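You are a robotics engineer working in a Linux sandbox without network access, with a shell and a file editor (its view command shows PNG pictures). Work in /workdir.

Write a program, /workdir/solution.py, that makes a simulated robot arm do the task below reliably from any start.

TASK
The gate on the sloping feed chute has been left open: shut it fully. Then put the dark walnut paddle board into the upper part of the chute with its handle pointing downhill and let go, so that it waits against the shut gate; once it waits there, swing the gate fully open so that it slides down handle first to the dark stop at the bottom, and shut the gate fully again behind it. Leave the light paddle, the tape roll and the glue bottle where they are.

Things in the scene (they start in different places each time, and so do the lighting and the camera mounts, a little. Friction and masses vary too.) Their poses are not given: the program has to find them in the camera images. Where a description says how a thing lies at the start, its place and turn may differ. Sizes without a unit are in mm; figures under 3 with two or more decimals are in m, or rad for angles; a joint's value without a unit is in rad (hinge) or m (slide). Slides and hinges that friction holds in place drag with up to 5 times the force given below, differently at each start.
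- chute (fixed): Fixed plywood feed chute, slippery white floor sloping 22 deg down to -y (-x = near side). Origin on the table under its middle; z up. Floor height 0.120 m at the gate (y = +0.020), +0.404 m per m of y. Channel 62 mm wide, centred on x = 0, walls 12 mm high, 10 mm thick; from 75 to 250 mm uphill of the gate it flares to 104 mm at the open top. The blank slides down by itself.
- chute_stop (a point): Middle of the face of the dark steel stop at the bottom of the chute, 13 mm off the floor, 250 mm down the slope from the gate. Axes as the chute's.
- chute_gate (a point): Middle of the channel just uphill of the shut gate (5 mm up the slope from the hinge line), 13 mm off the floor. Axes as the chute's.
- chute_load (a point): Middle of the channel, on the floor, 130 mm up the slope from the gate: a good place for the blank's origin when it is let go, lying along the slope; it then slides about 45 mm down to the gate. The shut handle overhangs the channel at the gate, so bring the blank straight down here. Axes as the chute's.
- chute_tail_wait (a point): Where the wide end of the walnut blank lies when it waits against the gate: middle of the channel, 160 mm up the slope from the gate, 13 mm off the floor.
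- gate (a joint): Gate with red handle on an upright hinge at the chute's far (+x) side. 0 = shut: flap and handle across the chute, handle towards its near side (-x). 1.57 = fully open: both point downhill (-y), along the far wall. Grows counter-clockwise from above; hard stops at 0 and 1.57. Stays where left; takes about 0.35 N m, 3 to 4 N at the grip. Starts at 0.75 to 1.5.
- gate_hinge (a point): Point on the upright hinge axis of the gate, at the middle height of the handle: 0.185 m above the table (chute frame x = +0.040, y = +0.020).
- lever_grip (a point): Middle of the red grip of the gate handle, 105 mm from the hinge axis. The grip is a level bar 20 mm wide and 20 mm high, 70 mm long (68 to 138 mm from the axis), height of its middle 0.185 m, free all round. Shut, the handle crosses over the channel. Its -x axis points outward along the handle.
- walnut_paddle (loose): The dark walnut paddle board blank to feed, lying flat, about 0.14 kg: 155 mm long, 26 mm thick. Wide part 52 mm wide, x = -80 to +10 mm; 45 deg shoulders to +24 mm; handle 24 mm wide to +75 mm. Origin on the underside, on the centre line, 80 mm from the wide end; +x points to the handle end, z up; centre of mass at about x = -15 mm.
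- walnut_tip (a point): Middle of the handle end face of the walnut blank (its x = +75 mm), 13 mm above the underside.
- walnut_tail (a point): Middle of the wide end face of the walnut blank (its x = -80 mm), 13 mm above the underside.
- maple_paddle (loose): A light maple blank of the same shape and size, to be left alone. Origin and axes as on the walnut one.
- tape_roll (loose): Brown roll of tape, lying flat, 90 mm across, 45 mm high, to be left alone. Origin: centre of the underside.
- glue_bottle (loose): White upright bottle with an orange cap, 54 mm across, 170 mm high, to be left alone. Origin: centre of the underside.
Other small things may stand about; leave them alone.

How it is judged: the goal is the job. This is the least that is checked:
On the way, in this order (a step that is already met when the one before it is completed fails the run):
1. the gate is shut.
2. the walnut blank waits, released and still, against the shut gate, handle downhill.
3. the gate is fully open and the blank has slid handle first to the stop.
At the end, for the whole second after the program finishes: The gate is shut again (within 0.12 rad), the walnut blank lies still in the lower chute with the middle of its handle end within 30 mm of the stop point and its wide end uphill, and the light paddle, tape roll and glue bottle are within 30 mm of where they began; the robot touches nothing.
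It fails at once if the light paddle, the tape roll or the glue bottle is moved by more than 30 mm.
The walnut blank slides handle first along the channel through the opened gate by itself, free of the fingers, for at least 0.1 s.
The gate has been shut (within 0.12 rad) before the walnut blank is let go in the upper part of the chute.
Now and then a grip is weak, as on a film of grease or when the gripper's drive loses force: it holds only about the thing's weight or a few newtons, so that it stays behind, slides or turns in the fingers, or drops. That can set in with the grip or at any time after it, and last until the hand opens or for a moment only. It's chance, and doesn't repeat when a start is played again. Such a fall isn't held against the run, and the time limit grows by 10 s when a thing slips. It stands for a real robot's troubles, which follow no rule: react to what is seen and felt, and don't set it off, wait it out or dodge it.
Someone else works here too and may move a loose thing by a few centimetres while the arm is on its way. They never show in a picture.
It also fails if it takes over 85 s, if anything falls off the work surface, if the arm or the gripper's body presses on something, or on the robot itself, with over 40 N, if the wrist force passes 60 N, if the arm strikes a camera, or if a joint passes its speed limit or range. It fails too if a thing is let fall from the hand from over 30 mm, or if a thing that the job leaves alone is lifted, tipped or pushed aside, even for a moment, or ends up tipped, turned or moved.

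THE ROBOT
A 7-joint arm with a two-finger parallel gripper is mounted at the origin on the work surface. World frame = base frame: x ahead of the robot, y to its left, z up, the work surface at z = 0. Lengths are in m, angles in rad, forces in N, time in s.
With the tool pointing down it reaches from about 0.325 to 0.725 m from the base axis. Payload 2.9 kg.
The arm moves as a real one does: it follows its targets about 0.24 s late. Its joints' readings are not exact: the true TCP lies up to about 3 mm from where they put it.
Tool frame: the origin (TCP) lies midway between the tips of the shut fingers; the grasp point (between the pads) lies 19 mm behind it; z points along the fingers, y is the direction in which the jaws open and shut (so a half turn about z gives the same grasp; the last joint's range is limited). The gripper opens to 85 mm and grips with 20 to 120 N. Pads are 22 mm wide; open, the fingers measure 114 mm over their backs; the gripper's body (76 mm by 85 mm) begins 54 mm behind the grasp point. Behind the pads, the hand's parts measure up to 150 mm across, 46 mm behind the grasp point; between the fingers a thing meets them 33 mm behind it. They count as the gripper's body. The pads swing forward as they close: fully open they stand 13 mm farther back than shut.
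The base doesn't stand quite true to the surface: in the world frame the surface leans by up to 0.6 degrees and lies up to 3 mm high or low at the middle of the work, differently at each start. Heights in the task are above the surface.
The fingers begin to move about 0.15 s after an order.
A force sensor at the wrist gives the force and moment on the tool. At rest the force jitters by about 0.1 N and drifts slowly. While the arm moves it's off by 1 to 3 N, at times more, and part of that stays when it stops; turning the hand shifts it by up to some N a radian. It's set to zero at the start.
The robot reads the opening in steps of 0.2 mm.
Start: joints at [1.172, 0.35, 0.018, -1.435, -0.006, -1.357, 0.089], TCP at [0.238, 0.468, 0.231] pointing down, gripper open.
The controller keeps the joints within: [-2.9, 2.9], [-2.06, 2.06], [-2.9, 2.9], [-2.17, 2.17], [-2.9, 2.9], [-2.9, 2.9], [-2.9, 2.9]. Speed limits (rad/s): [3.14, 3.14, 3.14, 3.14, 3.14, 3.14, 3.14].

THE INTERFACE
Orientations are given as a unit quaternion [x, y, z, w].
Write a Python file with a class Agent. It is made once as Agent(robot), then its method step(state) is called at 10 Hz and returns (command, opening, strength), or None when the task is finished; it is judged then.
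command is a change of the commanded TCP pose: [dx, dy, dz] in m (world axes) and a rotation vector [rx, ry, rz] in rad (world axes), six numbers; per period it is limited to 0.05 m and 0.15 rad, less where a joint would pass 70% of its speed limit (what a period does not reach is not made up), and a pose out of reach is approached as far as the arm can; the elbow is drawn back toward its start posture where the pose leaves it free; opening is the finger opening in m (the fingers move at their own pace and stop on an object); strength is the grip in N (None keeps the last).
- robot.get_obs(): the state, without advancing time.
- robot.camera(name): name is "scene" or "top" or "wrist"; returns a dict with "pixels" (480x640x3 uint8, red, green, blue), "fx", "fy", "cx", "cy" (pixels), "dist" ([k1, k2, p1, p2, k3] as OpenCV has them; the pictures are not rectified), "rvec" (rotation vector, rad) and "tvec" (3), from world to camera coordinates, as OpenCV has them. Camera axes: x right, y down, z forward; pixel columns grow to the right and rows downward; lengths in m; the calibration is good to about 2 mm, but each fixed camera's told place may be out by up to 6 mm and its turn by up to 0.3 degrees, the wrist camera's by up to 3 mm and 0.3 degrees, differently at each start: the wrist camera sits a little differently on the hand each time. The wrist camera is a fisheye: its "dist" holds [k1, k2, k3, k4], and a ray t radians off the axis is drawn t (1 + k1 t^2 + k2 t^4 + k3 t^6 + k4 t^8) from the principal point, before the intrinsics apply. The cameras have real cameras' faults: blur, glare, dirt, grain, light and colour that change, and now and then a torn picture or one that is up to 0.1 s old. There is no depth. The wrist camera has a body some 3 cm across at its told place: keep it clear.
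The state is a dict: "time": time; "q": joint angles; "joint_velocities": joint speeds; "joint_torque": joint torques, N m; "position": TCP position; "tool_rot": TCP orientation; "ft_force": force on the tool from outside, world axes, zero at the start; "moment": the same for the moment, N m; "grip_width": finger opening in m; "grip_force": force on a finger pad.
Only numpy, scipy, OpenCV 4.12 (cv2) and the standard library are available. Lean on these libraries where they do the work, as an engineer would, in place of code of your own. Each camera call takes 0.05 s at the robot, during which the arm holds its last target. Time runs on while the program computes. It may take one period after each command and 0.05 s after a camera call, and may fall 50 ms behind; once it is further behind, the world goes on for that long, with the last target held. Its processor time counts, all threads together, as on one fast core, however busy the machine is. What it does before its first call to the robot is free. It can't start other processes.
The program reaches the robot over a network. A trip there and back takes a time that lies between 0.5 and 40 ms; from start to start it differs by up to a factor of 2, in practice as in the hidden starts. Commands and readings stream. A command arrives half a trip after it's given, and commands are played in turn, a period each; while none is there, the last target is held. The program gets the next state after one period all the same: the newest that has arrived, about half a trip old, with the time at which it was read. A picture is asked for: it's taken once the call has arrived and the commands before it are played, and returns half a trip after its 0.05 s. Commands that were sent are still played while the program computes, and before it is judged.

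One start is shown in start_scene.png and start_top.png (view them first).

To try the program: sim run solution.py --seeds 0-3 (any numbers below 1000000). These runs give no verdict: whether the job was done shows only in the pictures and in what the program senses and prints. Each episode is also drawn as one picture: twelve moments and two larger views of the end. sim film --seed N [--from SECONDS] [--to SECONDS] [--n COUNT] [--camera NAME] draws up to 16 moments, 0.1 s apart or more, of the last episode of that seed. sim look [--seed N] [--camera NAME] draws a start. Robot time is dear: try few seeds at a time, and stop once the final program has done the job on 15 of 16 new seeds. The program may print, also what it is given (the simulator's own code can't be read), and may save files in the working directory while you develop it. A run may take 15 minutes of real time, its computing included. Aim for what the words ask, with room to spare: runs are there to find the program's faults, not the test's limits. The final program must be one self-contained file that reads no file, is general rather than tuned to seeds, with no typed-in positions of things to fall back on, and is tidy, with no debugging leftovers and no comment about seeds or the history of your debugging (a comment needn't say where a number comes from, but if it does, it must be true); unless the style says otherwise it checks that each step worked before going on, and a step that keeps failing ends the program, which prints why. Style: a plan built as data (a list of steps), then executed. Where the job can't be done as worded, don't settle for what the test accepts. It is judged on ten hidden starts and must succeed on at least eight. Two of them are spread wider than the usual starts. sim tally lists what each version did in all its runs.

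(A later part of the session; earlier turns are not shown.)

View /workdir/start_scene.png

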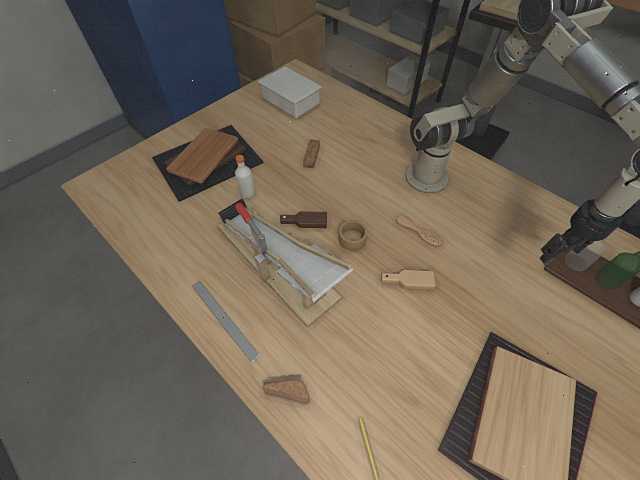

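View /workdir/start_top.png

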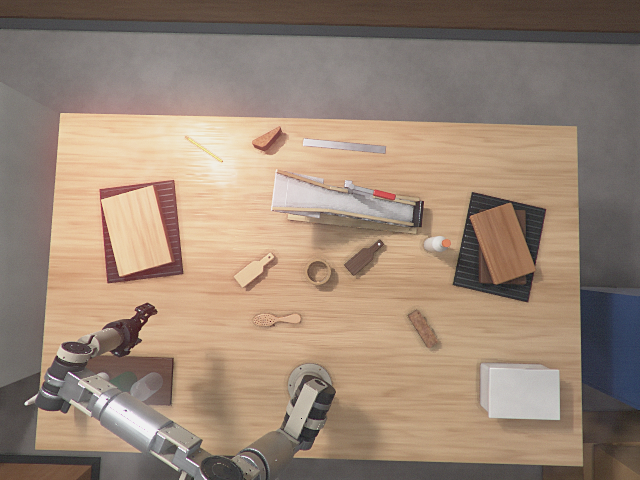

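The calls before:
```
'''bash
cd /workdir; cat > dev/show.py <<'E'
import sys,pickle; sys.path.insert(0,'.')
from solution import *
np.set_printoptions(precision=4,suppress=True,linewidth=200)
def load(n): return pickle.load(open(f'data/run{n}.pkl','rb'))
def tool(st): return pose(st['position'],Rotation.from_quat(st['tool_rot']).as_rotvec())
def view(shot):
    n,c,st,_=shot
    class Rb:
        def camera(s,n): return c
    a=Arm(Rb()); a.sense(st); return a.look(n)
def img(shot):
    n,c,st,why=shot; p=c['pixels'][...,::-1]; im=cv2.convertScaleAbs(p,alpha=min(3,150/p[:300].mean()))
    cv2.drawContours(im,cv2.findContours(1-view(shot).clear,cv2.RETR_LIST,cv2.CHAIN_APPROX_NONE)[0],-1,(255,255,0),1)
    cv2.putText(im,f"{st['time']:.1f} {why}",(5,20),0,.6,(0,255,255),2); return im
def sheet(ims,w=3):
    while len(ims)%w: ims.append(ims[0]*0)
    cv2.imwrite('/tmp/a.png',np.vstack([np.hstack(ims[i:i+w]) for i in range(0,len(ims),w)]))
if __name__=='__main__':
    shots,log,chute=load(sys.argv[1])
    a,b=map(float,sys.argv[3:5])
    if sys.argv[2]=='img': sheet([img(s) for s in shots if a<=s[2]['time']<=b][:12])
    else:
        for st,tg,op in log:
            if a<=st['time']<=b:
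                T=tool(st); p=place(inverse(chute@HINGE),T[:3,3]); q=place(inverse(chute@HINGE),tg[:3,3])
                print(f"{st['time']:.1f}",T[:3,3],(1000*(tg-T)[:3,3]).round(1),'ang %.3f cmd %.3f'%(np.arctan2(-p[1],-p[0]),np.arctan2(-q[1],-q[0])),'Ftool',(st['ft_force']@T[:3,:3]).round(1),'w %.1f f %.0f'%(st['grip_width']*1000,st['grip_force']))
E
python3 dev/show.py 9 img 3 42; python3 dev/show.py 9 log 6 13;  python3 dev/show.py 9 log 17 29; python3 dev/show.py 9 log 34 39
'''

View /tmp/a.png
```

```text
6.0 [ 0.6111 -0.138   0.2605] [ 0.7  0.2 -1.6] ang 1.055 cmd 1.058 Ftool [ 0.2  0.2 -0. ] w 36.1 f 0
6.2 [ 0.612  -0.137   0.2599] [-0.  -0.9 -6.2] ang 1.055 cmd 1.060 Ftool [ 0.2  0.1 -0. ] w 36.1 f 0
6.3 [ 0.6131 -0.1348  0.2594] [ -0.7  -3.3 -18.1] ang 1.050 cmd 1.064 Ftool [-0.2  0.   0.1] w 36.1 f 0
6.4 [ 0.6142 -0.1361  0.2591] [ -1.5  -2.3 -32.6] ang 1.065 cmd 1.068 Ftool [ 0.1 -0.1  0.1] w 36.1 f 0
6.5 [ 0.6151 -0.138   0.2552] [ -2.   -0.6 -41. ] ang 1.082 cmd 1.072 Ftool [-0.8 -0.3 -0.5] w 36.1 f 0
6.6 [ 0.6147 -0.1385  0.2446] [ -1.5  -0.3 -35.7] ang 1.082 cmd 1.074 Ftool [-0.2  0.1 -0.2] w 36.1 f 0
6.7 [ 0.6146 -0.1385  0.2324] [ -1.4  -0.3 -25.1] ang 1.081 cmd 1.074 Ftool [ 0.8  0.9 -0.6] w 36.1 f 0
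6.8 [ 0.6144 -0.1387  0.2219] [ -1.2  -0.  -18.9] ang 1.081 cmd 1.074 Ftool [-0.   0.6  0.4] w 36.1 f 0
6.9 [ 0.6141 -0.1396  0.215 ] [ -0.9   0.8 -18.1] ang 1.084 cmd 1.074 Ftool [ 0.1 -0.3 -0.4] w 36.1 f 0
7.0 [ 0.6141 -0.14    0.2101] [ -0.8   1.3 -20.1] ang 1.086 cmd 1.074 Ftool [ 0.   0.2 -0.3] w 36.1 f 0
7.1 [ 0.614  -0.1402  0.205 ] [ -0.8   1.4 -22.1] ang 1.087 cmd 1.074 Ftool [ 0.4 -0.2 -0.4] w 36.1 f 0
7.2 [ 0.614  -0.1403  0.1992] [ -0.7   1.6 -22.4] ang 1.087 cmd 1.074 Ftool [ 0.3 -0.  -0.2] w 36.1 f 0
7.3 [ 0.6139 -0.1405  0.1928] [ -0.6   1.8 -20.3] ang 1.087 cmd 1.074 Ftool [ 0.4  0.3 -0.1] w 36.1 f 0
7.4 [ 0.6138 -0.1406  0.1864] [ -0.5   1.9 -15.4] ang 1.088 cmd 1.074 Ftool [ 0.4 -0.2 -0.2] w 36.1 f 0
7.5 [ 0.6137 -0.1405  0.1805] [-0.5  1.8 -9.6] ang 1.086 cmd 1.074 Ftool [ 0.3 -0.   0.2] w 36.1 f 0
7.6 [ 0.6137 -0.1403  0.1762] [-0.5  1.6 -5.2] ang 1.085 cmd 1.074 Ftool [0.3 0.2 0.4] w 36.1 f 0
7.7 [ 0.6137 -0.1402  0.1736] [-0.5  1.5 -2.7] ang 1.085 cmd 1.074 Ftool [ 0.5 -0.   0.1] w 36.1 f 0
7.8 [ 0.6137 -0.1402  0.1724] [-1.3  1.8 -1.5] ang 1.085 cmd 1.066 Ftool [0.5 0.3 0.2] w 36.1 f 0
7.9 [ 0.6137 -0.1401  0.1718] [-3.3  3.5 -0.9] ang 1.084 cmd 1.043 Ftool [ 0.4  0.2 -0.2] w 36.1 f 0
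8.0 [ 0.6131 -0.1401  0.1708] [-5.8  6.2  0.2] ang 1.081 cmd 1.008 Ftool [-0.2  0.4 -0.1] w 36.1 f 0
8.1 [ 0.6121 -0.1391  0.1687] [-8.7  9.   2.2] ang 1.069 cmd 0.961 Ftool [ 0.2  0.3 -0.4] w 36.1 f 0
8.2 [ 0.6102 -0.1379  0.1666] [-11.1  12.6   4.3] ang 1.049 cmd 0.904 Ftool [-0.  -0.3  0.1] w 36.1 f 0
8.3 [ 0.6079 -0.1369  0.1677] [-13.6  17.3   3.3] ang 1.028 cmd 0.840 Ftool [-0.1  0.5  0. ] w 36.1 f 0
8.4 [ 0.6056 -0.1357  0.1688] [-16.   22.8   2.1] ang 1.007 cmd 0.769 Ftool [1.5 8.1 5.4] w 36.1 f 4
8.5 [ 0.603  -0.1328  0.1688] [-18.   27.4   2.2] ang 0.975 cmd 0.692 Ftool [6.3 7.2 4.3] w 36.1 f 4
8.6 [ 0.5984 -0.1279  0.1688] [-17.5  30.7   2.2] ang 0.917 cmd 0.613 Ftool [4.1 8.5 5.3] w 36.1 f 4
8.7 [ 0.5938 -0.1223  0.1689] [-16.5  33.7   2.2] ang 0.856 cmd 0.532 Ftool [4.2 8.7 3.8] w 36.1 f 4
8.8 [ 0.5892 -0.1159  0.1689] [-14.7  36.2   2.1] ang 0.788 cmd 0.451 Ftool [5.1 8.1 5.7] w 36.1 f 4
8.9 [ 0.5849 -0.1089  0.1689] [-12.4  38.    2.1] ang 0.718 cmd 0.372 Ftool [4.1 8.6 5.1] w 36.1 f 4
9.0 [ 0.5811 -0.1015  0.169 ] [-9.9 39.4  2.1] ang 0.647 cmd 0.296 Ftool [5.  8.2 5.2] w 36.1 f 4
9.1 [ 0.578  -0.0946  0.1691] [-7.4 40.6  2. ] ang 0.582 cmd 0.225 Ftool [4.7 7.6 6. ] w 36.1 f 4
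9.2 [ 0.5753 -0.0871  0.1693] [-4.8 40.6  1.9] ang 0.514 cmd 0.160 Ftool [3.7 8.8 6.9] w 36.1 f 4
9.3 [ 0.5733 -0.0794  0.1693] [-2.3 39.4  1.9] ang 0.445 cmd 0.103 Ftool [3.8 8.7 6.4] w 36.1 f 4
9.4 [ 0.572  -0.0725  0.1693] [-0.5 37.9  1.8] ang 0.385 cmd 0.056 Ftool [4.1 8.2 5.4] w 36.1 f 4
9.5 [ 0.5712 -0.0665  0.1694] [ 0.8 35.9  1.8] ang 0.333 cmd 0.021 Ftool [4.5 7.8 7.2] w 36.1 f 4
9.6 [ 0.5709 -0.0614  0.1696] [ 1.7 33.4  1.6] ang 0.289 cmd -0.002 Ftool [5.2 8.9 5.7] w 36.1 f 4
9.7 [ 0.5708 -0.0564  0.1696] [ 1.9 29.3  1.6] ang 0.246 cmd -0.009 Ftool [1.8 8.6 7. ] w 36.1 f 4
9.8 [ 0.5708 -0.0524  0.1697] [ 2.2 26.7  1.5] ang 0.211 cmd -0.021 Ftool [1.1 9.  6.9] w 36.1 f 4
9.9 [ 0.5708 -0.0495  0.1697] [ 2.4 25.1  1.5] ang 0.186 cmd -0.033 Ftool [1.2 8.3 7. ] w 36.1 f 4
10.0 [ 0.571  -0.0481  0.1697] [ 2.6 25.   1.5] ang 0.174 cmd -0.045 Ftool [1.6 8.4 7.1] w 36.1 f 4
10.1 [ 0.5712 -0.0473  0.1697] [ 2.7 25.5  1.5] ang 0.166 cmd -0.057 Ftool [2.2 8.7 6.3] w 36.1 f 4
10.2 [ 0.5713 -0.0456  0.1696] [ 3.  25.2  1.6] ang 0.152 cmd -0.069 Ftool [1.7 8.6 4.6] w 36.1 f 4
10.3 [ 0.5713 -0.0439  0.1696] [ 3.3 24.9  1.6] ang 0.137 cmd -0.081 Ftool [2.4 9.1 2.6] w 36.1 f 4
10.4 [ 0.5714 -0.0423  0.1695] [ 3.6 24.6  1.7] ang 0.123 cmd -0.093 Ftool [2.1 8.4 0.8] w 36.1 f 4
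10.5 [ 0.5715 -0.0412  0.1695] [ 3.9 24.8  1.7] ang 0.114 cmd -0.105 Ftool [3.  8.8 0.1] w 36.1 f 4
10.6 [ 0.5716 -0.04    0.1694] [ 4.2 24.9  1.8] ang 0.103 cmd -0.117 Ftool [ 3.   9.  -0.7] w 36.1 f 4
10.7 [ 0.5718 -0.0388  0.1694] [ 4.4 25.   1.8] ang 0.092 cmd -0.129 Ftool [ 3.1  8.9 -2. ] w 36.1 f 4
10.8 [ 0.5719 -0.0376  0.1694] [ 4.7 25.1  1.9] ang 0.081 cmd -0.141 Ftool [ 2.9  9.1 -2.7] w 36.1 f 4
10.9 [ 0.5721 -0.0363  0.1693] [ 5.  25.2  1.9] ang 0.071 cmd -0.153 Ftool [ 3.7  8.7 -3.3] w 36.1 f 4
11.0 [ 0.5723 -0.0351  0.1694] [ 5.3 25.2  1.9] ang 0.059 cmd -0.165 Ftool [ 3.   8.8 -2.6] w 36.1 f 4
11.1 [ 0.5725 -0.0337  0.1694] [ 5.5 25.1  1.8] ang 0.047 cmd -0.177 Ftool [ 2.7  9.1 -1.6] w 36.1 f 4
11.2 [ 0.5728 -0.0323  0.1695] [ 5.8 25.   1.8] ang 0.035 cmd -0.189 Ftool [ 2.2  8.5 -0.5] w 36.1 f 4
11.3 [ 0.573  -0.0309  0.1695] [ 6.  24.9  1.7] ang 0.022 cmd -0.201 Ftool [2.3 9.2 0.2] w 36.1 f 4
11.4 [ 0.5733 -0.0295  0.1696] [ 6.3 24.8  1.6] ang 0.010 cmd -0.213 Ftool [2.7 9.1 2. ] w 36.1 f 4
11.5 [ 0.5736 -0.028   0.1697] [ 6.6 24.6  1.6] ang -0.003 cmd -0.225 Ftool [2.4 8.7 3.5] w 36.1 f 4
11.6 [ 0.5739 -0.0266  0.1698] [ 6.8 24.5  1.5] ang -0.016 cmd -0.237 Ftool [2.2 8.9 4.6] w 36.1 f 4
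11.7 [ 0.5741 -0.0257  0.1698] [ 7.1 24.8  1.4] ang -0.024 cmd -0.249 Ftool [ 3.2 10.2  6.9] w 36.1 f 5
11.8 [ 0.5743 -0.0259  0.1699] [ 7.5 26.2  1.3] ang -0.023 cmd -0.261 Ftool [ 4.1 11.6 10.2] w 36.1 f 5
11.9 [ 0.5745 -0.026   0.17  ] [ 7.9 27.6  1.2] ang -0.022 cmd -0.273 Ftool [ 5.  12.9 11.6] w 36.1 f 6
12.0 [ 0.5747 -0.0262  0.17  ] [ 6.3 23.2  1.2] ang -0.021 cmd -0.231 Ftool [ 4.8 14.6 11.8] w 36.1 f 7
12.1 [ 0.5749 -0.0264  0.17  ] [ 2.8 13.1  1.3] ang -0.019 cmd -0.137 Ftool [ 4.8 15.9 11.5] w 36.1 f 8
12.2 [ 0.5749 -0.0264  0.1699] [-0.6  2.8  1.3] ang -0.020 cmd -0.043 Ftool [ 3.8 17.8 11.3] w 36.1 f 8
12.3 [ 0.5746 -0.0261  0.1697] [-1.8 -2.2  1.5] ang -0.022 cmd -0.000 Ftool [-4.8 12.9  3.1] w 36.1 f 5
12.4 [ 0.5747 -0.0257  0.1698] [-1.9 -2.6  1.4] ang -0.025 cmd -0.000 Ftool [-1.   4.4  0.1] w 36.1 f 2
12.5 [ 0.5744 -0.025   0.1697] [-1.6 -3.2  1.4] ang -0.030 cmd -0.000 Ftool [1.5 0.7 0.3] w 36.1 f 0
12.6 [ 0.5738 -0.0268  0.1697] [-1.  -1.5  8. ] ang -0.014 cmd -0.000 Ftool [ 1.   0.4 -0.1] w 36.1 f 0
12.7 [ 0.5732 -0.0288  0.1701] [-0.4  0.5 23.9] ang 0.004 cmd -0.000 Ftool [ 1.4  1.4 -0. ] w 36.1 f 0
12.8 [ 0.5735 -0.0297  0.172 ] [-0.8  1.3 43.2] ang 0.011 cmd -0.000 Ftool [1.6 0.8 0.2] w 36.1 f 0
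12.9 [ 0.571  -0.0295  0.1769] [ 1.7  1.  59.5] ang 0.013 cmd -0.000 Ftool [1.2 1.2 1.5] w 36.1 f 0
17.1 [ 0.4481 -0.1345  0.1199] [0.2 0.2 2.1] ang 0.530 cmd 0.529 Ftool [ 2.7  0.5 -0.3] w 72.0 f 0
17.2 [ 0.4483 -0.1346  0.1207] [ 0.5 -1.  -5.1] ang 0.530 cmd 0.535 Ftool [ 2.4  0.5 -0.2] w 72.0 f 0
17.5 [ 0.4486 -0.1346  0.1219] [  1.5  -4.  -21.3] ang 0.531 cmd 0.548 Ftool [2.6 0.5 0. ] w 72.0 f 0
17.6 [ 0.4481 -0.1348  0.1213] [  3.6  -7.5 -38.5] ang 0.530 cmd 0.564 Ftool [2.1 0.7 0.2] w 72.0 f 0
17.7 [ 0.4497 -0.1365  0.1168] [  3.2  -8.9 -49.1] ang 0.539 cmd 0.577 Ftool [ 1.5  0.8 -0.8] w 72.0 f 0
17.8 [ 0.4506 -0.1392  0.105 ] [  2.9  -7.4 -43.5] ang 0.550 cmd 0.582 Ftool [ 2.2  0.9 -0.4] w 72.0 f 0
17.9 [ 0.4514 -0.1425  0.0907] [  2.1  -4.1 -29.3] ang 0.564 cmd 0.582 Ftool [ 2.3 -0.2  0.2] w 72.0 f 0
18.0 [ 0.4522 -0.1448  0.0783] [  1.3  -1.8 -16.8] ang 0.574 cmd 0.582 Ftool [1.4 1.  0.2] w 72.0 f 0
18.1 [ 0.4527 -0.146   0.07  ] [ 0.8 -0.6 -8.5] ang 0.579 cmd 0.582 Ftool [2.3 0.2 0.4] w 72.0 f 0
18.2 [ 0.4531 -0.1466  0.0658] [ 0.3  0.  -4.3] ang 0.582 cmd 0.582 Ftool [2.7 1.  0.5] w 72.0 f 0
18.3 [ 0.4533 -0.1468  0.0637] [ 0.1  0.2 -2.2] ang 0.583 cmd 0.582 Ftool [2.6 0.5 0.1] w 72.0 f 0
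18.4 [ 0.4534 -0.1468  0.0627] [-0.   0.2 -2.4] ang 0.583 cmd 0.582 Ftool [ 2.6  0.4 -0.3] w 72.0 f 0
18.7 [ 0.4535 -0.1466  0.0618] [-0.1 -0.  -4.5] ang 0.582 cmd 0.582 Ftool [ 2.5  0.6 -0.2] w 72.0 f 0
18.8 [ 0.4535 -0.1465  0.0614] [-0.1 -0.  -8.7] ang 0.582 cmd 0.582 Ftool [ 2.5  0.6 -0.4] w 72.0 f 0
18.9 [ 0.4535 -0.1465  0.0602] [ -0.1  -0.  -13.3] ang 0.582 cmd 0.582 Ftool [ 2.2  0.4 -0.2] w 72.0 f 0
19.0 [ 0.4535 -0.1465  0.0576] [ -0.1  -0.  -17.2] ang 0.582 cmd 0.582 Ftool [2.5 0.8 0. ] w 72.0 f 0
19.1 [ 0.4535 -0.1466  0.0536] [ -0.1   0.  -20.3] ang 0.582 cmd 0.582 Ftool [2.4 1.  0.2] w 72.0 f 0
19.2 [ 0.4534 -0.1467  0.0485] [ -0.1   0.1 -22.2] ang 0.583 cmd 0.582 Ftool [ 2.1  0.7 -0.5] w 72.0 f 0
19.3 [ 0.4534 -0.1468  0.0426] [ -0.1   0.3 -22.8] ang 0.583 cmd 0.582 Ftool [ 2.1  1.1 -0. ] w 72.0 f 0
19.4 [ 0.4534 -0.1469  0.0362] [ -0.1   0.4 -22.2] ang 0.584 cmd 0.582 Ftool [2.5 1.  0.5] w 72.0 f 0
19.5 [ 0.4533 -0.147   0.0296] [ -0.1   0.5 -20.2] ang 0.584 cmd 0.582 Ftool [2.4 0.9 0.1] w 72.0 f 0
19.6 [ 0.4533 -0.1472  0.0232] [ -0.    0.7 -16.9] ang 0.585 cmd 0.582 Ftool [ 2.7  0.4 -0.1] w 72.0 f 0
19.7 [ 0.4533 -0.147   0.0174] [  0.    0.5 -12.2] ang 0.584 cmd 0.582 Ftool [2.1 0.6 0.4] w 72.0 f 0
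19.8 [ 0.4532 -0.1469  0.0127] [ 0.   0.4 -7.4] ang 0.584 cmd 0.582 Ftool [ 2.4  0.5 -0. ] w 72.0 f 0
19.9 [ 0.4532 -0.1468  0.0093] [ 0.1  0.3 -4.1] ang 0.583 cmd 0.582 Ftool [2.5 1.1 0.4] w 72.0 f 0
20.0 [ 0.4532 -0.1468  0.0073] [ 0.   0.3 -2.1] ang 0.583 cmd 0.582 Ftool [ 2.6  0.7 -0.1] w 72.0 f 0
20.1 [ 0.4533 -0.1468  0.0064] [-0.   0.3 -1.2] ang 0.583 cmd 0.582 Ftool [ 2.4  0.4 -0. ] w 72.0 f 0
20.2 [ 0.4533 -0.1467  0.0059] [-0.   0.2 -0.7] ang 0.583 cmd 0.582 Ftool [ 2.5  0.5 -0.3] w 72.0 f 0
20.3 [ 0.4533 -0.1467  0.0057] [-0.   0.2 -0.5] ang 0.583 cmd 0.582 Ftool [ 2.5  0.5 -0.1] w 67.3 f 0
20.4 [ 0.4533 -0.1466  0.0056] [-0.   0.1 -0.3] ang 0.583 cmd 0.582 Ftool [ 2.5  0.5 -0.2] w 52.8 f 0
20.5 [ 0.4548 -0.147   0.0061] [-1.6  0.5 -0.9] ang 0.587 cmd 0.582 Ftool [  2.4  -0.6 -15.1] w 50.2 f 88
20.6 [ 0.4548 -0.147   0.0061] [-1.6  0.5  3.8] ang 0.587 cmd 0.582 Ftool [  3.   -0.6 -11.1] w 50.2 f 87
20.7 [ 0.4548 -0.147   0.0061] [-1.6  0.5 14.1] ang 0.587 cmd 0.582 Ftool [  3.2  -0.7 -12.9] w 50.2 f 87
20.8 [ 0.4548 -0.147   0.0061] [-1.6  0.5 24.4] ang 0.587 cmd 0.582 Ftool [  3.2  -0.7 -13.3] w 50.2 f 87
20.9 [ 0.4514 -0.1459  0.0068] [ 1.9 -0.6 28.4] ang 0.577 cmd 0.582 Ftool [2.6 0.5 1.8] w 50.2 f 86
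21.0 [ 0.4488 -0.145   0.0132] [ 4.4 -1.5 22. ] ang 0.570 cmd 0.582 Ftool [2.9 0.6 1.7] w 50.2 f 86
21.1 [ 0.4507 -0.1455  0.0222] [ 2.6 -1.  13. ] ang 0.575 cmd 0.582 Ftool [3.2 0.2 0.7] w 50.2 f 86
21.2 [ 0.452  -0.146   0.0287] [ 1.3 -0.5  6.5] ang 0.578 cmd 0.582 Ftool [2.7 0.5 0.5] w 50.2 f 86
21.3 [ 0.4525 -0.1463  0.032 ] [ 0.8 -0.2  9.9] ang 0.580 cmd 0.582 Ftool [2.2 0.2 0.6] w 50.2 f 86
21.4 [ 0.4528 -0.1466  0.0343] [ 0.5  0.1 25.8] ang 0.581 cmd 0.582 Ftool [2.3 0.4 1.1] w 50.2 f 86
21.5 [ 0.4527 -0.1466  0.0368] [ 0.6  0.1 50.2] ang 0.581 cmd 0.582 Ftool [1.9 0.8 1.5] w 50.2 f 86
21.6 [ 0.4527 -0.1465  0.0444] [ 0.6  0.  75.3] ang 0.581 cmd 0.581 Ftool [2.3 0.3 1.9] w 50.2 f 86
21.7 [ 0.4534 -0.1461  0.0594] [-0.1 -0.4 95.7] ang 0.580 cmd 0.581 Ftool [2.2 0.1 1.5] w 50.2 f 86
21.8 [ 0.4541 -0.1459  0.0817] [ -0.8  -0.6 108.9] ang 0.581 cmd 0.581 Ftool [ 2.8 -1.1  1.3] w 50.2 f 86
21.9 [ 0.4549 -0.146   0.1098] [ -1.6  -0.5 113.4] ang 0.582 cmd 0.580 Ftool [ 2.3  0.  -0.6] w 50.2 f 86
22.0 [ 0.4554 -0.1464  0.1418] [ -2.2  -0.1 108.3] ang 0.584 cmd 0.580 Ftool [1.6 0.8 0.4] w 50.2 f 86
22.1 [ 0.4556 -0.1469  0.1749] [-2.3  0.4 93.4] ang 0.586 cmd 0.580 Ftool [2.7 0.7 0.7] w 50.2 f 86
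22.2 [ 0.4556 -0.1469  0.2064] [-2.3  0.4 68.6] ang 0.586 cmd 0.580 Ftool [ 2.6  1.5 -0.5] w 50.2 f 86
22.3 [ 0.4553 -0.1468  0.2335] [ 2.3  4.9 41.5] ang 0.584 cmd 0.569 Ftool [ 2.3 -0.8 -0.2] w 50.2 f 86
22.4 [ 0.4547 -0.1466  0.2533] [14.7 17.4 21.7] ang 0.583 cmd 0.537 Ftool [1.8 0.4 0.1] w 50.2 f 86
22.5 [ 0.4551 -0.1455  0.265 ] [32.1 35.5 10. ] ang 0.579 cmd 0.480 Ftool [2.1 0.9 0.3] w 50.2 f 86
22.6 [ 0.4587 -0.1423  0.2727] [50.9 56.5  2.3] ang 0.573 cmd 0.388 Ftool [2.1 2.7 0. ] w 50.2 f 86
22.7 [ 0.4677 -0.1349  0.2768] [67.4 76.4 -1.8] ang 0.558 cmd 0.244 Ftool [ 2.1  1.7 -0.6] w 50.2 f 86
22.8 [ 0.4816 -0.1231  0.2784] [80.4 93.6 -3.4] ang 0.531 cmd 0.024 Ftool [2.8 0.4 1.6] w 50.2 f 86
22.9 [ 0.5018 -0.103   0.2791] [ 87.2 102.4  -4.1] ang 0.467 cmd -0.285 Ftool [ 0.5  1.5 -0. ] w 50.2 f 86
23.0 [ 0.5262 -0.0761  0.2793] [ 88.2 102.8  -4.3] ang 0.349 cmd -0.635 Ftool [1.8 1.4 0.4] w 50.2 f 86
23.1 [ 0.552  -0.0477  0.2795] [84.8 98.6 -4.5] ang 0.171 cmd -0.933 Ftool [ 2.  -0.1 -0.1] w 50.2 f 86
23.2 [ 0.578  -0.019   0.2796] [76.7 89.1 -4.6] ang -0.092 cmd -1.132 Ftool [1.9 0.5 0.6] w 50.2 f 86
23.3 [0.6029 0.0088 0.2796] [63.6 74.  -4.6] ang -0.429 cmd -1.241 Ftool [ 1.7 -0.3  0.4] w 50.2 f 86
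23.4 [0.6251 0.0328 0.2794] [45.7 54.7 -4.4] ang -0.751 cmd -1.277 Ftool [ 2.  -0.6 -0.4] w 50.2 f 86
23.5 [0.6433 0.0531 0.2792] [27.5 34.3 -4.2] ang -0.994 cmd -1.277 Ftool [ 1.6 -1.1  2.2] w 50.2 f 86
23.6 [0.656  0.0676 0.279 ] [14.8 19.8 -4. ] ang -1.137 cmd -1.277 Ftool [ 1.9 -1.4  1.2] w 50.2 f 86
23.7 [0.6633 0.076  0.2789] [  7.5  11.4 -10.1] ang -1.209 cmd -1.277 Ftool [ 2.6 -0.6  0.3] w 50.2 f 86
23.8 [0.6672 0.0808 0.2785] [  3.6   6.6 -24.5] ang -1.244 cmd -1.277 Ftool [ 2.6 -1.4  0.2] w 50.2 f 86
23.9 [0.668  0.0844 0.2758] [  2.7   3.1 -39.4] ang -1.254 cmd -1.276 Ftool [3.4 0.1 0.8] w 50.2 f 86
24.0 [0.6713 0.0866 0.2716] [ -0.5   0.8 -50.1] ang -1.280 cmd -1.276 Ftool [ 2.4  0.1 -0.5] w 50.2 f 86
24.1 [0.6716 0.087  0.2587] [ -0.8   0.5 -43.4] ang -1.282 cmd -1.276 Ftool [ 2.4 -0.3  0.1] w 50.2 f 86
24.2 [0.6716 0.0856 0.2437] [ -0.8   1.8 -28.4] ang -1.281 cmd -1.276 Ftool [ 3.3 -1.5  0.6] w 50.2 f 86
24.3 [0.6714 0.0861 0.2314] [ -0.6   1.4 -16. ] ang -1.280 cmd -1.276 Ftool [ 3.3 -0.1  0. ] w 50.2 f 86
24.4 [0.6711 0.0866 0.2234] [-0.3  0.8 -8. ] ang -1.278 cmd -1.276 Ftool [ 3.3 -0.1  0.3] w 50.2 f 86
24.5 [0.671  0.0869 0.2194] [-0.2  0.5 -4.1] ang -1.278 cmd -1.276 Ftool [ 3.2 -0.3  0.1] w 50.2 f 86
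24.6 [0.671  0.0875 0.2176] [-0.2 -0.  -2.2] ang -1.278 cmd -1.276 Ftool [ 2.7 -0.3  0.5] w 50.2 f 86
24.7 [0.6709 0.0881 0.2165] [-0.1 -0.7 -1.2] ang -1.277 cmd -1.276 Ftool [3.  0.1 0.2] w 50.2 f 86
24.8 [0.6708 0.088  0.2157] [-0.  -0.6 -0.4] ang -1.277 cmd -1.276 Ftool [ 2.8 -0.3  0.5] w 50.2 f 86
24.9 [0.6708 0.0876 0.2151] [ 0.  -0.2  0.2] ang -1.276 cmd -1.276 Ftool [ 2.8 -0.2  0.4] w 50.2 f 86
25.0 [0.6708 0.0875 0.2147] [ 0.  -0.1 -1.6] ang -1.276 cmd -1.276 Ftool [ 3.  -0.4  0.5] w 50.2 f 86
25.2 [0.6708 0.0873 0.2141] [ 0.   0.1 -6.5] ang -1.276 cmd -1.276 Ftool [ 3.  -0.4  0.3] w 50.2 f 86
25.3 [0.6708 0.0873 0.2133] [  0.    0.1 -12.3] ang -1.276 cmd -1.276 Ftool [ 2.9 -0.4  0.1] w 50.2 f 86
25.4 [0.6708 0.0873 0.2114] [ -0.    0.2 -15.8] ang -1.276 cmd -1.276 Ftool [ 2.9 -0.3  0.2] w 50.2 f 86
25.5 [0.6708 0.0873 0.2083] [ -0.    0.2 -15. ] ang -1.276 cmd -1.276 Ftool [ 2.6 -0.8  0.3] w 50.2 f 86
25.6 [0.6708 0.0872 0.2046] [ -0.    0.2 -11.3] ang -1.276 cmd -1.276 Ftool [ 3.2 -0.9  0.4] w 50.2 f 86
25.7 [0.6708 0.0872 0.2014] [-0.   0.2 -8.1] ang -1.276 cmd -1.276 Ftool [ 3.   0.3 -0.1] w 50.2 f 86
25.8 [0.6708 0.0872 0.1982] [-0.   0.2 -4.9] ang -1.276 cmd -1.276 Ftool [ 3.  -0.2  0.5] w 50.2 f 86
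25.9 [0.6708 0.0872 0.1961] [-0.   0.2 -3.8] ang -1.276 cmd -1.276 Ftool [ 2.8 -0.3  0.5] w 50.2 f 86
26.0 [0.6708 0.0872 0.1949] [-0.   0.2 -3.6] ang -1.276 cmd -1.276 Ftool [ 3.  -0.2  0.1] w 50.2 f 86
26.1 [0.6708 0.0872 0.194 ] [-0.   0.2 -3.7] ang -1.276 cmd -1.276 Ftool [ 3.  -0.4 -0. ] w 50.2 f 86
26.2 [0.6708 0.0872 0.193 ] [-0.   0.2 -3.7] ang -1.276 cmd -1.276 Ftool [ 3.2 -0.2  0.4] w 50.2 f 86
26.3 [0.6708 0.0872 0.192 ] [ 0.   0.2 -3.7] ang -1.276 cmd -1.276 Ftool [ 3.  -0.3  0.5] w 50.2 f 86
26.4 [0.6708 0.0872 0.191 ] [ 0.   0.2 -3.7] ang -1.276 cmd -1.276 Ftool [ 3.3 -0.6  0.1] w 50.2 f 86
26.5 [0.6708 0.0872 0.19  ] [ 0.   0.2 -3.7] ang -1.276 cmd -1.276 Ftool [ 2.9 -0.4  0.1] w 50.2 f 86
26.6 [0.6708 0.0872 0.189 ] [ 0.   0.2 -3.7] ang -1.276 cmd -1.276 Ftool [ 3.  -0.1  0.1] w 50.2 f 86
26.7 [0.6708 0.0872 0.188 ] [ 0.   0.3 -3.7] ang -1.276 cmd -1.276 Ftool [ 2.9 -0.2  0.4] w 50.2 f 86
26.8 [0.6708 0.087  0.187 ] [ 0.   0.4 -3.7] ang -1.276 cmd -1.276 Ftool [ 3.1 -0.1  0.4] w 50.2 f 86
26.9 [0.6708 0.0866 0.1859] [ 0.   0.8 -3.6] ang -1.275 cmd -1.276 Ftool [ 2.9 -0.3  0.5] w 50.2 f 86
27.0 [0.6708 0.0859 0.1849] [-0.   1.5 -3.6] ang -1.275 cmd -1.276 Ftool [ 3.1 -0.1  0.3] w 50.2 f 86
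27.1 [0.6708 0.0849 0.1838] [-0.   2.5 -3.5] ang -1.274 cmd -1.276 Ftool [ 3.  -0.8  0.6] w 50.2 f 86
27.2 [0.6709 0.0845 0.1828] [-0.1  3.  -3.5] ang -1.275 cmd -1.276 Ftool [ 2.9 -0.3  0. ] w 50.2 f 86
27.3 [0.6709 0.0854 0.1819] [-0.1  2.1 -0.6] ang -1.275 cmd -1.276 Ftool [ 3.1 -0.5 -0.8] w 50.2 f 86
27.4 [0.6712 0.0853 0.1818] [-0.4  2.1 -0.5] ang -1.277 cmd -1.276 Ftool [ 2.4  0.  -3.9] w 50.2 f 86
27.5 [0.6714 0.0839 0.1814] [-0.6  3.5 -0. ] ang -1.278 cmd -1.276 Ftool [ 2.2 -0.3 -1.9] w 50.2 f 86
27.6 [0.6713 0.0826 0.181 ] [-0.5  4.9  0.4] ang -1.276 cmd -1.276 Ftool [ 2.3 -0.3 -0.5] w 54.9 f 0
27.7 [0.6691 0.0867 0.1805] [1.7 0.8 0.8] ang -1.263 cmd -1.276 Ftool [ 4.4  7.7 -1.6] w 63.8 f 4
27.8 [0.6695 0.0913 0.1807] [ 1.3 -3.9  0.6] ang -1.270 cmd -1.276 Ftool [ 2.4 -0.4 -0.4] w 64.0 f 0
27.9 [0.6696 0.0955 0.1811] [ 1.2 -8.1  0.2] ang -1.274 cmd -1.276 Ftool [ 1.6 -0.1  0.1] w 64.0 f 0
28.0 [0.6697 0.0912 0.1806] [ 1.1 -3.7  0.7] ang -1.271 cmd -1.276 Ftool [ 2.5  1.1 -0.5] w 64.0 f 1
28.1 [0.6697 0.0907 0.1806] [ 0.6 -5.6  6.5] ang -1.271 cmd -1.271 Ftool [ 2.2  2.2 -0.5] w 64.0 f 2
28.2 [0.6698 0.091  0.1807] [ -0.4 -11.   19.2] ang -1.272 cmd -1.259 Ftool [ 2.3  2.9 -0.5] w 64.0 f 2
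28.3 [0.6694 0.0902 0.1806] [ -1.  -15.3  32. ] ang -1.269 cmd -1.247 Ftool [0.8 2.2 0.1] w 64.0 f 1
28.4 [0.6689 0.0856 0.1833] [ -0.9 -13.   35.1] ang -1.261 cmd -1.241 Ftool [2.4 0.3 0.4] w 64.0 f 0
28.5 [0.6695 0.0791 0.1929] [-1.5 -6.4 31.4] ang -1.259 cmd -1.241 Ftool [ 3.2 -0.3  0. ] w 64.0 f 0
28.6 [0.6696 0.0713 0.2037] [-1.5  1.3 34.6] ang -1.252 cmd -1.241 Ftool [ 3.3 -0.4 -0.1] w 64.0 f 0
28.7 [0.6694 0.0661 0.2126] [-1.4  6.5 42.5] ang -1.245 cmd -1.241 Ftool [ 2.5 -0.5 -0.4] w 59.3 f 0
28.8 [0.6691 0.065  0.2221] [-1.   7.6 47. ] ang -1.240 cmd -1.241 Ftool [ 4.1 -0.3 -0.8] w 44.6 f 0
28.9 [0.6686 0.0697 0.235 ] [-0.6  2.9 40. ] ang -1.243 cmd -1.241 Ftool [ 2.4 -0.1 -0.5] w 36.1 f 0
29.0 [0.6684 0.0736 0.249 ] [-1.2 -1.8 25.9] ang -1.246 cmd -1.234 Ftool [ 2.2 -1.2 -1. ] w 36.1 f 0
34.1 [ 0.5721 -0.0336  0.2049] [  0.1   2.  -21.7] ang 0.046 cmd 0.029 Ftool [ 1.5  0.8 -0.5] w 36.1 f 0
34.2 [ 0.572  -0.0335  0.1991] [  0.2   2.  -22. ] ang 0.046 cmd 0.029 Ftool [ 1.2  1.5 -0.1] w 36.1 f 0
34.3 [ 0.572  -0.0335  0.1927] [  0.2   2.  -19.9] ang 0.046 cmd 0.029 Ftool [ 1.5  1.  -0.2] w 36.1 f 0
34.4 [ 0.5719 -0.0335  0.1862] [  0.3   2.  -15. ] ang 0.046 cmd 0.029 Ftool [ 1.4  1.1 -0.6] w 36.1 f 0
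34.5 [ 0.5719 -0.0335  0.1804] [ 0.4  2.  -9.2] ang 0.046 cmd 0.029 Ftool [ 1.5  0.7 -0.2] w 36.1 f 0
34.6 [ 0.5718 -0.0335  0.1761] [ 0.4  2.  -4.9] ang 0.046 cmd 0.029 Ftool [ 1.1  1.2 -0.1] w 36.1 f 0
34.7 [ 0.5718 -0.0335  0.1735] [ 0.4  2.  -2.4] ang 0.046 cmd 0.029 Ftool [ 1.4  0.7 -0.3] w 36.1 f 0
34.8 [ 0.5718 -0.0335  0.1723] [-0.   1.3 -1.1] ang 0.046 cmd 0.035 Ftool [ 1.6  0.6 -0.4] w 36.1 f 0
34.9 [ 0.5719 -0.0335  0.1717] [-0.3 -0.9 -0.5] ang 0.046 cmd 0.055 Ftool [ 1.3  0.6 -0.4] w 36.1 f 0
35.0 [ 0.5715 -0.0337  0.1712] [-0.4 -4.3 -0.1] ang 0.048 cmd 0.086 Ftool [ 1.3  1.2 -0. ] w 36.1 f 0
35.1 [ 0.5712 -0.0345  0.1709] [-0.4 -8.3  0.2] ang 0.055 cmd 0.127 Ftool [1.7 0.8 0. ] w 36.1 f 0
35.2 [ 0.571  -0.0357  0.1709] [ -0.5 -12.9   0.2] ang 0.067 cmd 0.179 Ftool [ 1.5  1.1 -0.2] w 36.1 f 0
35.3 [ 0.5709 -0.0381  0.1709] [ -0.3 -17.5   0.2] ang 0.087 cmd 0.238 Ftool [ 1.   1.  -0.5] w 36.1 f 0
35.4 [ 0.5712 -0.0392  0.1708] [  0.2 -24.    0.3] ang 0.097 cmd 0.305 Ftool [ 0.3 -7.9 -3.3] w 36.1 f 4
35.5 [ 0.5712 -0.0424  0.1707] [  1.5 -29.2   0.4] ang 0.124 cmd 0.379 Ftool [-0.7 -7.  -4.4] w 36.1 f 4
35.6 [ 0.571  -0.0476  0.1706] [  3.8 -32.8   0.5] ang 0.169 cmd 0.457 Ftool [ 1.6 -6.6 -5.3] w 36.1 f 4
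35.7 [ 0.571  -0.0539  0.1704] [  6.7 -35.6   0.6] ang 0.224 cmd 0.540 Ftool [ 1.8 -7.4 -7.9] w 36.1 f 4
35.8 [ 0.5714 -0.0618  0.1698] [ 10.1 -36.8   1.2] ang 0.293 cmd 0.626 Ftool [ 2.2 -7.6 -6.8] w 36.1 f 4
35.9 [ 0.5725 -0.0703  0.1695] [ 13.8 -37.3   1.5] ang 0.368 cmd 0.715 Ftool [-0.5 -7.8 -7.3] w 36.1 f 4
36.0 [ 0.5745 -0.0793  0.1692] [ 17.4 -37.    1.8] ang 0.448 cmd 0.804 Ftool [-1.  -7.3 -7.4] w 36.1 f 4
36.1 [ 0.5773 -0.0887  0.1689] [ 20.9 -35.7   2.1] ang 0.533 cmd 0.893 Ftool [-1.7 -8.4 -7.6] w 36.1 f 4
36.2 [ 0.5811 -0.0981  0.1686] [ 24.  -33.7   2.3] ang 0.621 cmd 0.982 Ftool [-3.6 -8.1 -6.5] w 36.1 f 4
36.3 [ 0.5858 -0.1075  0.1685] [ 26.7 -31.    2.4] ang 0.711 cmd 1.068 Ftool [-3.6 -8.2 -7.1] w 36.1 f 4
36.4 [ 0.5914 -0.1165  0.1684] [ 28.8 -27.7   2.5] ang 0.803 cmd 1.151 Ftool [-3.8 -8.2 -6.6] w 36.1 f 4
36.5 [ 0.5977 -0.1248  0.1684] [ 30.1 -24.3   2.5] ang 0.894 cmd 1.229 Ftool [-3.  -7.9 -6.7] w 36.1 f 4
36.6 [ 0.6046 -0.1324  0.1683] [ 30.7 -20.7   2.6] ang 0.982 cmd 1.303 Ftool [-2.7 -8.4 -6.4] w 36.1 f 4
36.7 [ 0.612  -0.1391  0.1683] [ 30.4 -17.1   2.6] ang 1.067 cmd 1.370 Ftool [-2.7 -7.3 -5.6] w 36.1 f 4
36.8 [ 0.6194 -0.1448  0.1683] [ 29.4 -13.9   2.6] ang 1.148 cmd 1.429 Ftool [-2.  -9.1 -6.6] w 36.1 f 4
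36.9 [ 0.6268 -0.1496  0.1683] [ 27.6 -10.8   2.6] ang 1.224 cmd 1.481 Ftool [-2.5 -8.6 -5.8] w 36.1 f 4
37.0 [ 0.6339 -0.1534  0.1682] [25.2 -8.2  2.7] ang 1.293 cmd 1.522 Ftool [-0.5 -7.9 -5.9] w 36.1 f 4
37.1 [ 0.6404 -0.1565  0.1682] [22.1 -5.9  2.7] ang 1.355 cmd 1.553 Ftool [-1.2 -8.1 -6.2] w 36.1 f 4
37.2 [ 0.6462 -0.1587  0.1682] [18.5 -4.1  2.7] ang 1.409 cmd 1.573 Ftool [-0.5 -8.3 -5.9] w 36.1 f 4
37.3 [ 0.6511 -0.1603  0.1681] [14.4 -2.6  2.8] ang 1.453 cmd 1.579 Ftool [ 0.3 -8.  -6.1] w 36.1 f 4
37.4 [ 0.655  -0.1615  0.168 ] [11.8 -1.7  2.9] ang 1.488 cmd 1.591 Ftool [ 1.3 -7.8 -6.1] w 36.1 f 4
37.5 [ 0.6578 -0.1622  0.168 ] [10.4 -1.2  2.9] ang 1.513 cmd 1.603 Ftool [ 1.1 -8.3 -5.1] w 36.1 f 4
37.6 [ 0.6598 -0.1626  0.168 ] [ 9.8 -1.   2.9] ang 1.530 cmd 1.615 Ftool [ 0.7 -8.2 -4.7] w 36.1 f 4
37.7 [ 0.6615 -0.163   0.168 ] [ 9.5 -0.8  2.9] ang 1.545 cmd 1.627 Ftool [ 0.9 -8.4 -4.8] w 36.1 f 4
37.8 [ 0.663  -0.1633  0.168 ] [ 9.3 -0.7  2.9] ang 1.559 cmd 1.639 Ftool [ 1.3 -8.5 -4.6] w 36.1 f 4
37.9 [ 0.6645 -0.1636  0.168 ] [ 9.2 -0.5  2.9] ang 1.572 cmd 1.651 Ftool [ 1.7 -8.4 -4.7] w 36.1 f 4
38.0 [ 0.6659 -0.1638  0.168 ] [ 9.2 -0.4  2.9] ang 1.584 cmd 1.663 Ftool [ 1.6 -8.  -4.2] w 36.1 f 4
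38.1 [ 0.6674 -0.1641  0.168 ] [ 9.1 -0.3  2.9] ang 1.597 cmd 1.675 Ftool [ 2.1 -8.4 -4.4] w 36.1 f 4
38.2 [ 0.6688 -0.1643  0.168 ] [ 9.1 -0.2  2.9] ang 1.609 cmd 1.687 Ftool [ 2.1 -8.5 -4.3] w 36.1 f 4
38.3 [ 0.6702 -0.1645  0.168 ] [ 9.  -0.   2.9] ang 1.622 cmd 1.699 Ftool [ 2.8 -8.3 -3.6] w 36.1 f 4
38.4 [ 0.6716 -0.1647  0.168 ] [9.1 0.1 2.9] ang 1.633 cmd 1.711 Ftool [ 2.1 -8.2 -4.2] w 36.1 f 4
38.5 [ 0.6715 -0.1645  0.1679] [10.5 -0.2  3. ] ang 1.633 cmd 1.723 Ftool [  3.2 -13.8  -5.9] w 36.1 f 7
38.6 [ 0.6715 -0.1643  0.1678] [ 7.8 -0.1  3.1] ang 1.632 cmd 1.700 Ftool [  4.1 -18.5  -7.4] w 36.1 f 9
38.7 [ 0.6714 -0.1641  0.1677] [1.8 0.5 3.2] ang 1.632 cmd 1.647 Ftool [  5.  -22.7  -8.7] w 36.1 f 11
38.8 [ 0.6714 -0.164   0.1677] [-4.1  1.2  3.2] ang 1.631 cmd 1.594 Ftool [  4.9 -21.3  -8.4] w 36.1 f 11
38.9 [ 0.6713 -0.1641  0.1675] [-6.8  1.7  3.4] ang 1.630 cmd 1.570 Ftool [  5.2 -15.6 -13. ] w 36.1 f 8
39.0 [ 0.6712 -0.165   0.1661] [-6.7  2.5  4.8] ang 1.631 cmd 1.570 Ftool [ 1.7 -3.7 -3.2] w 36.1 f 2
```

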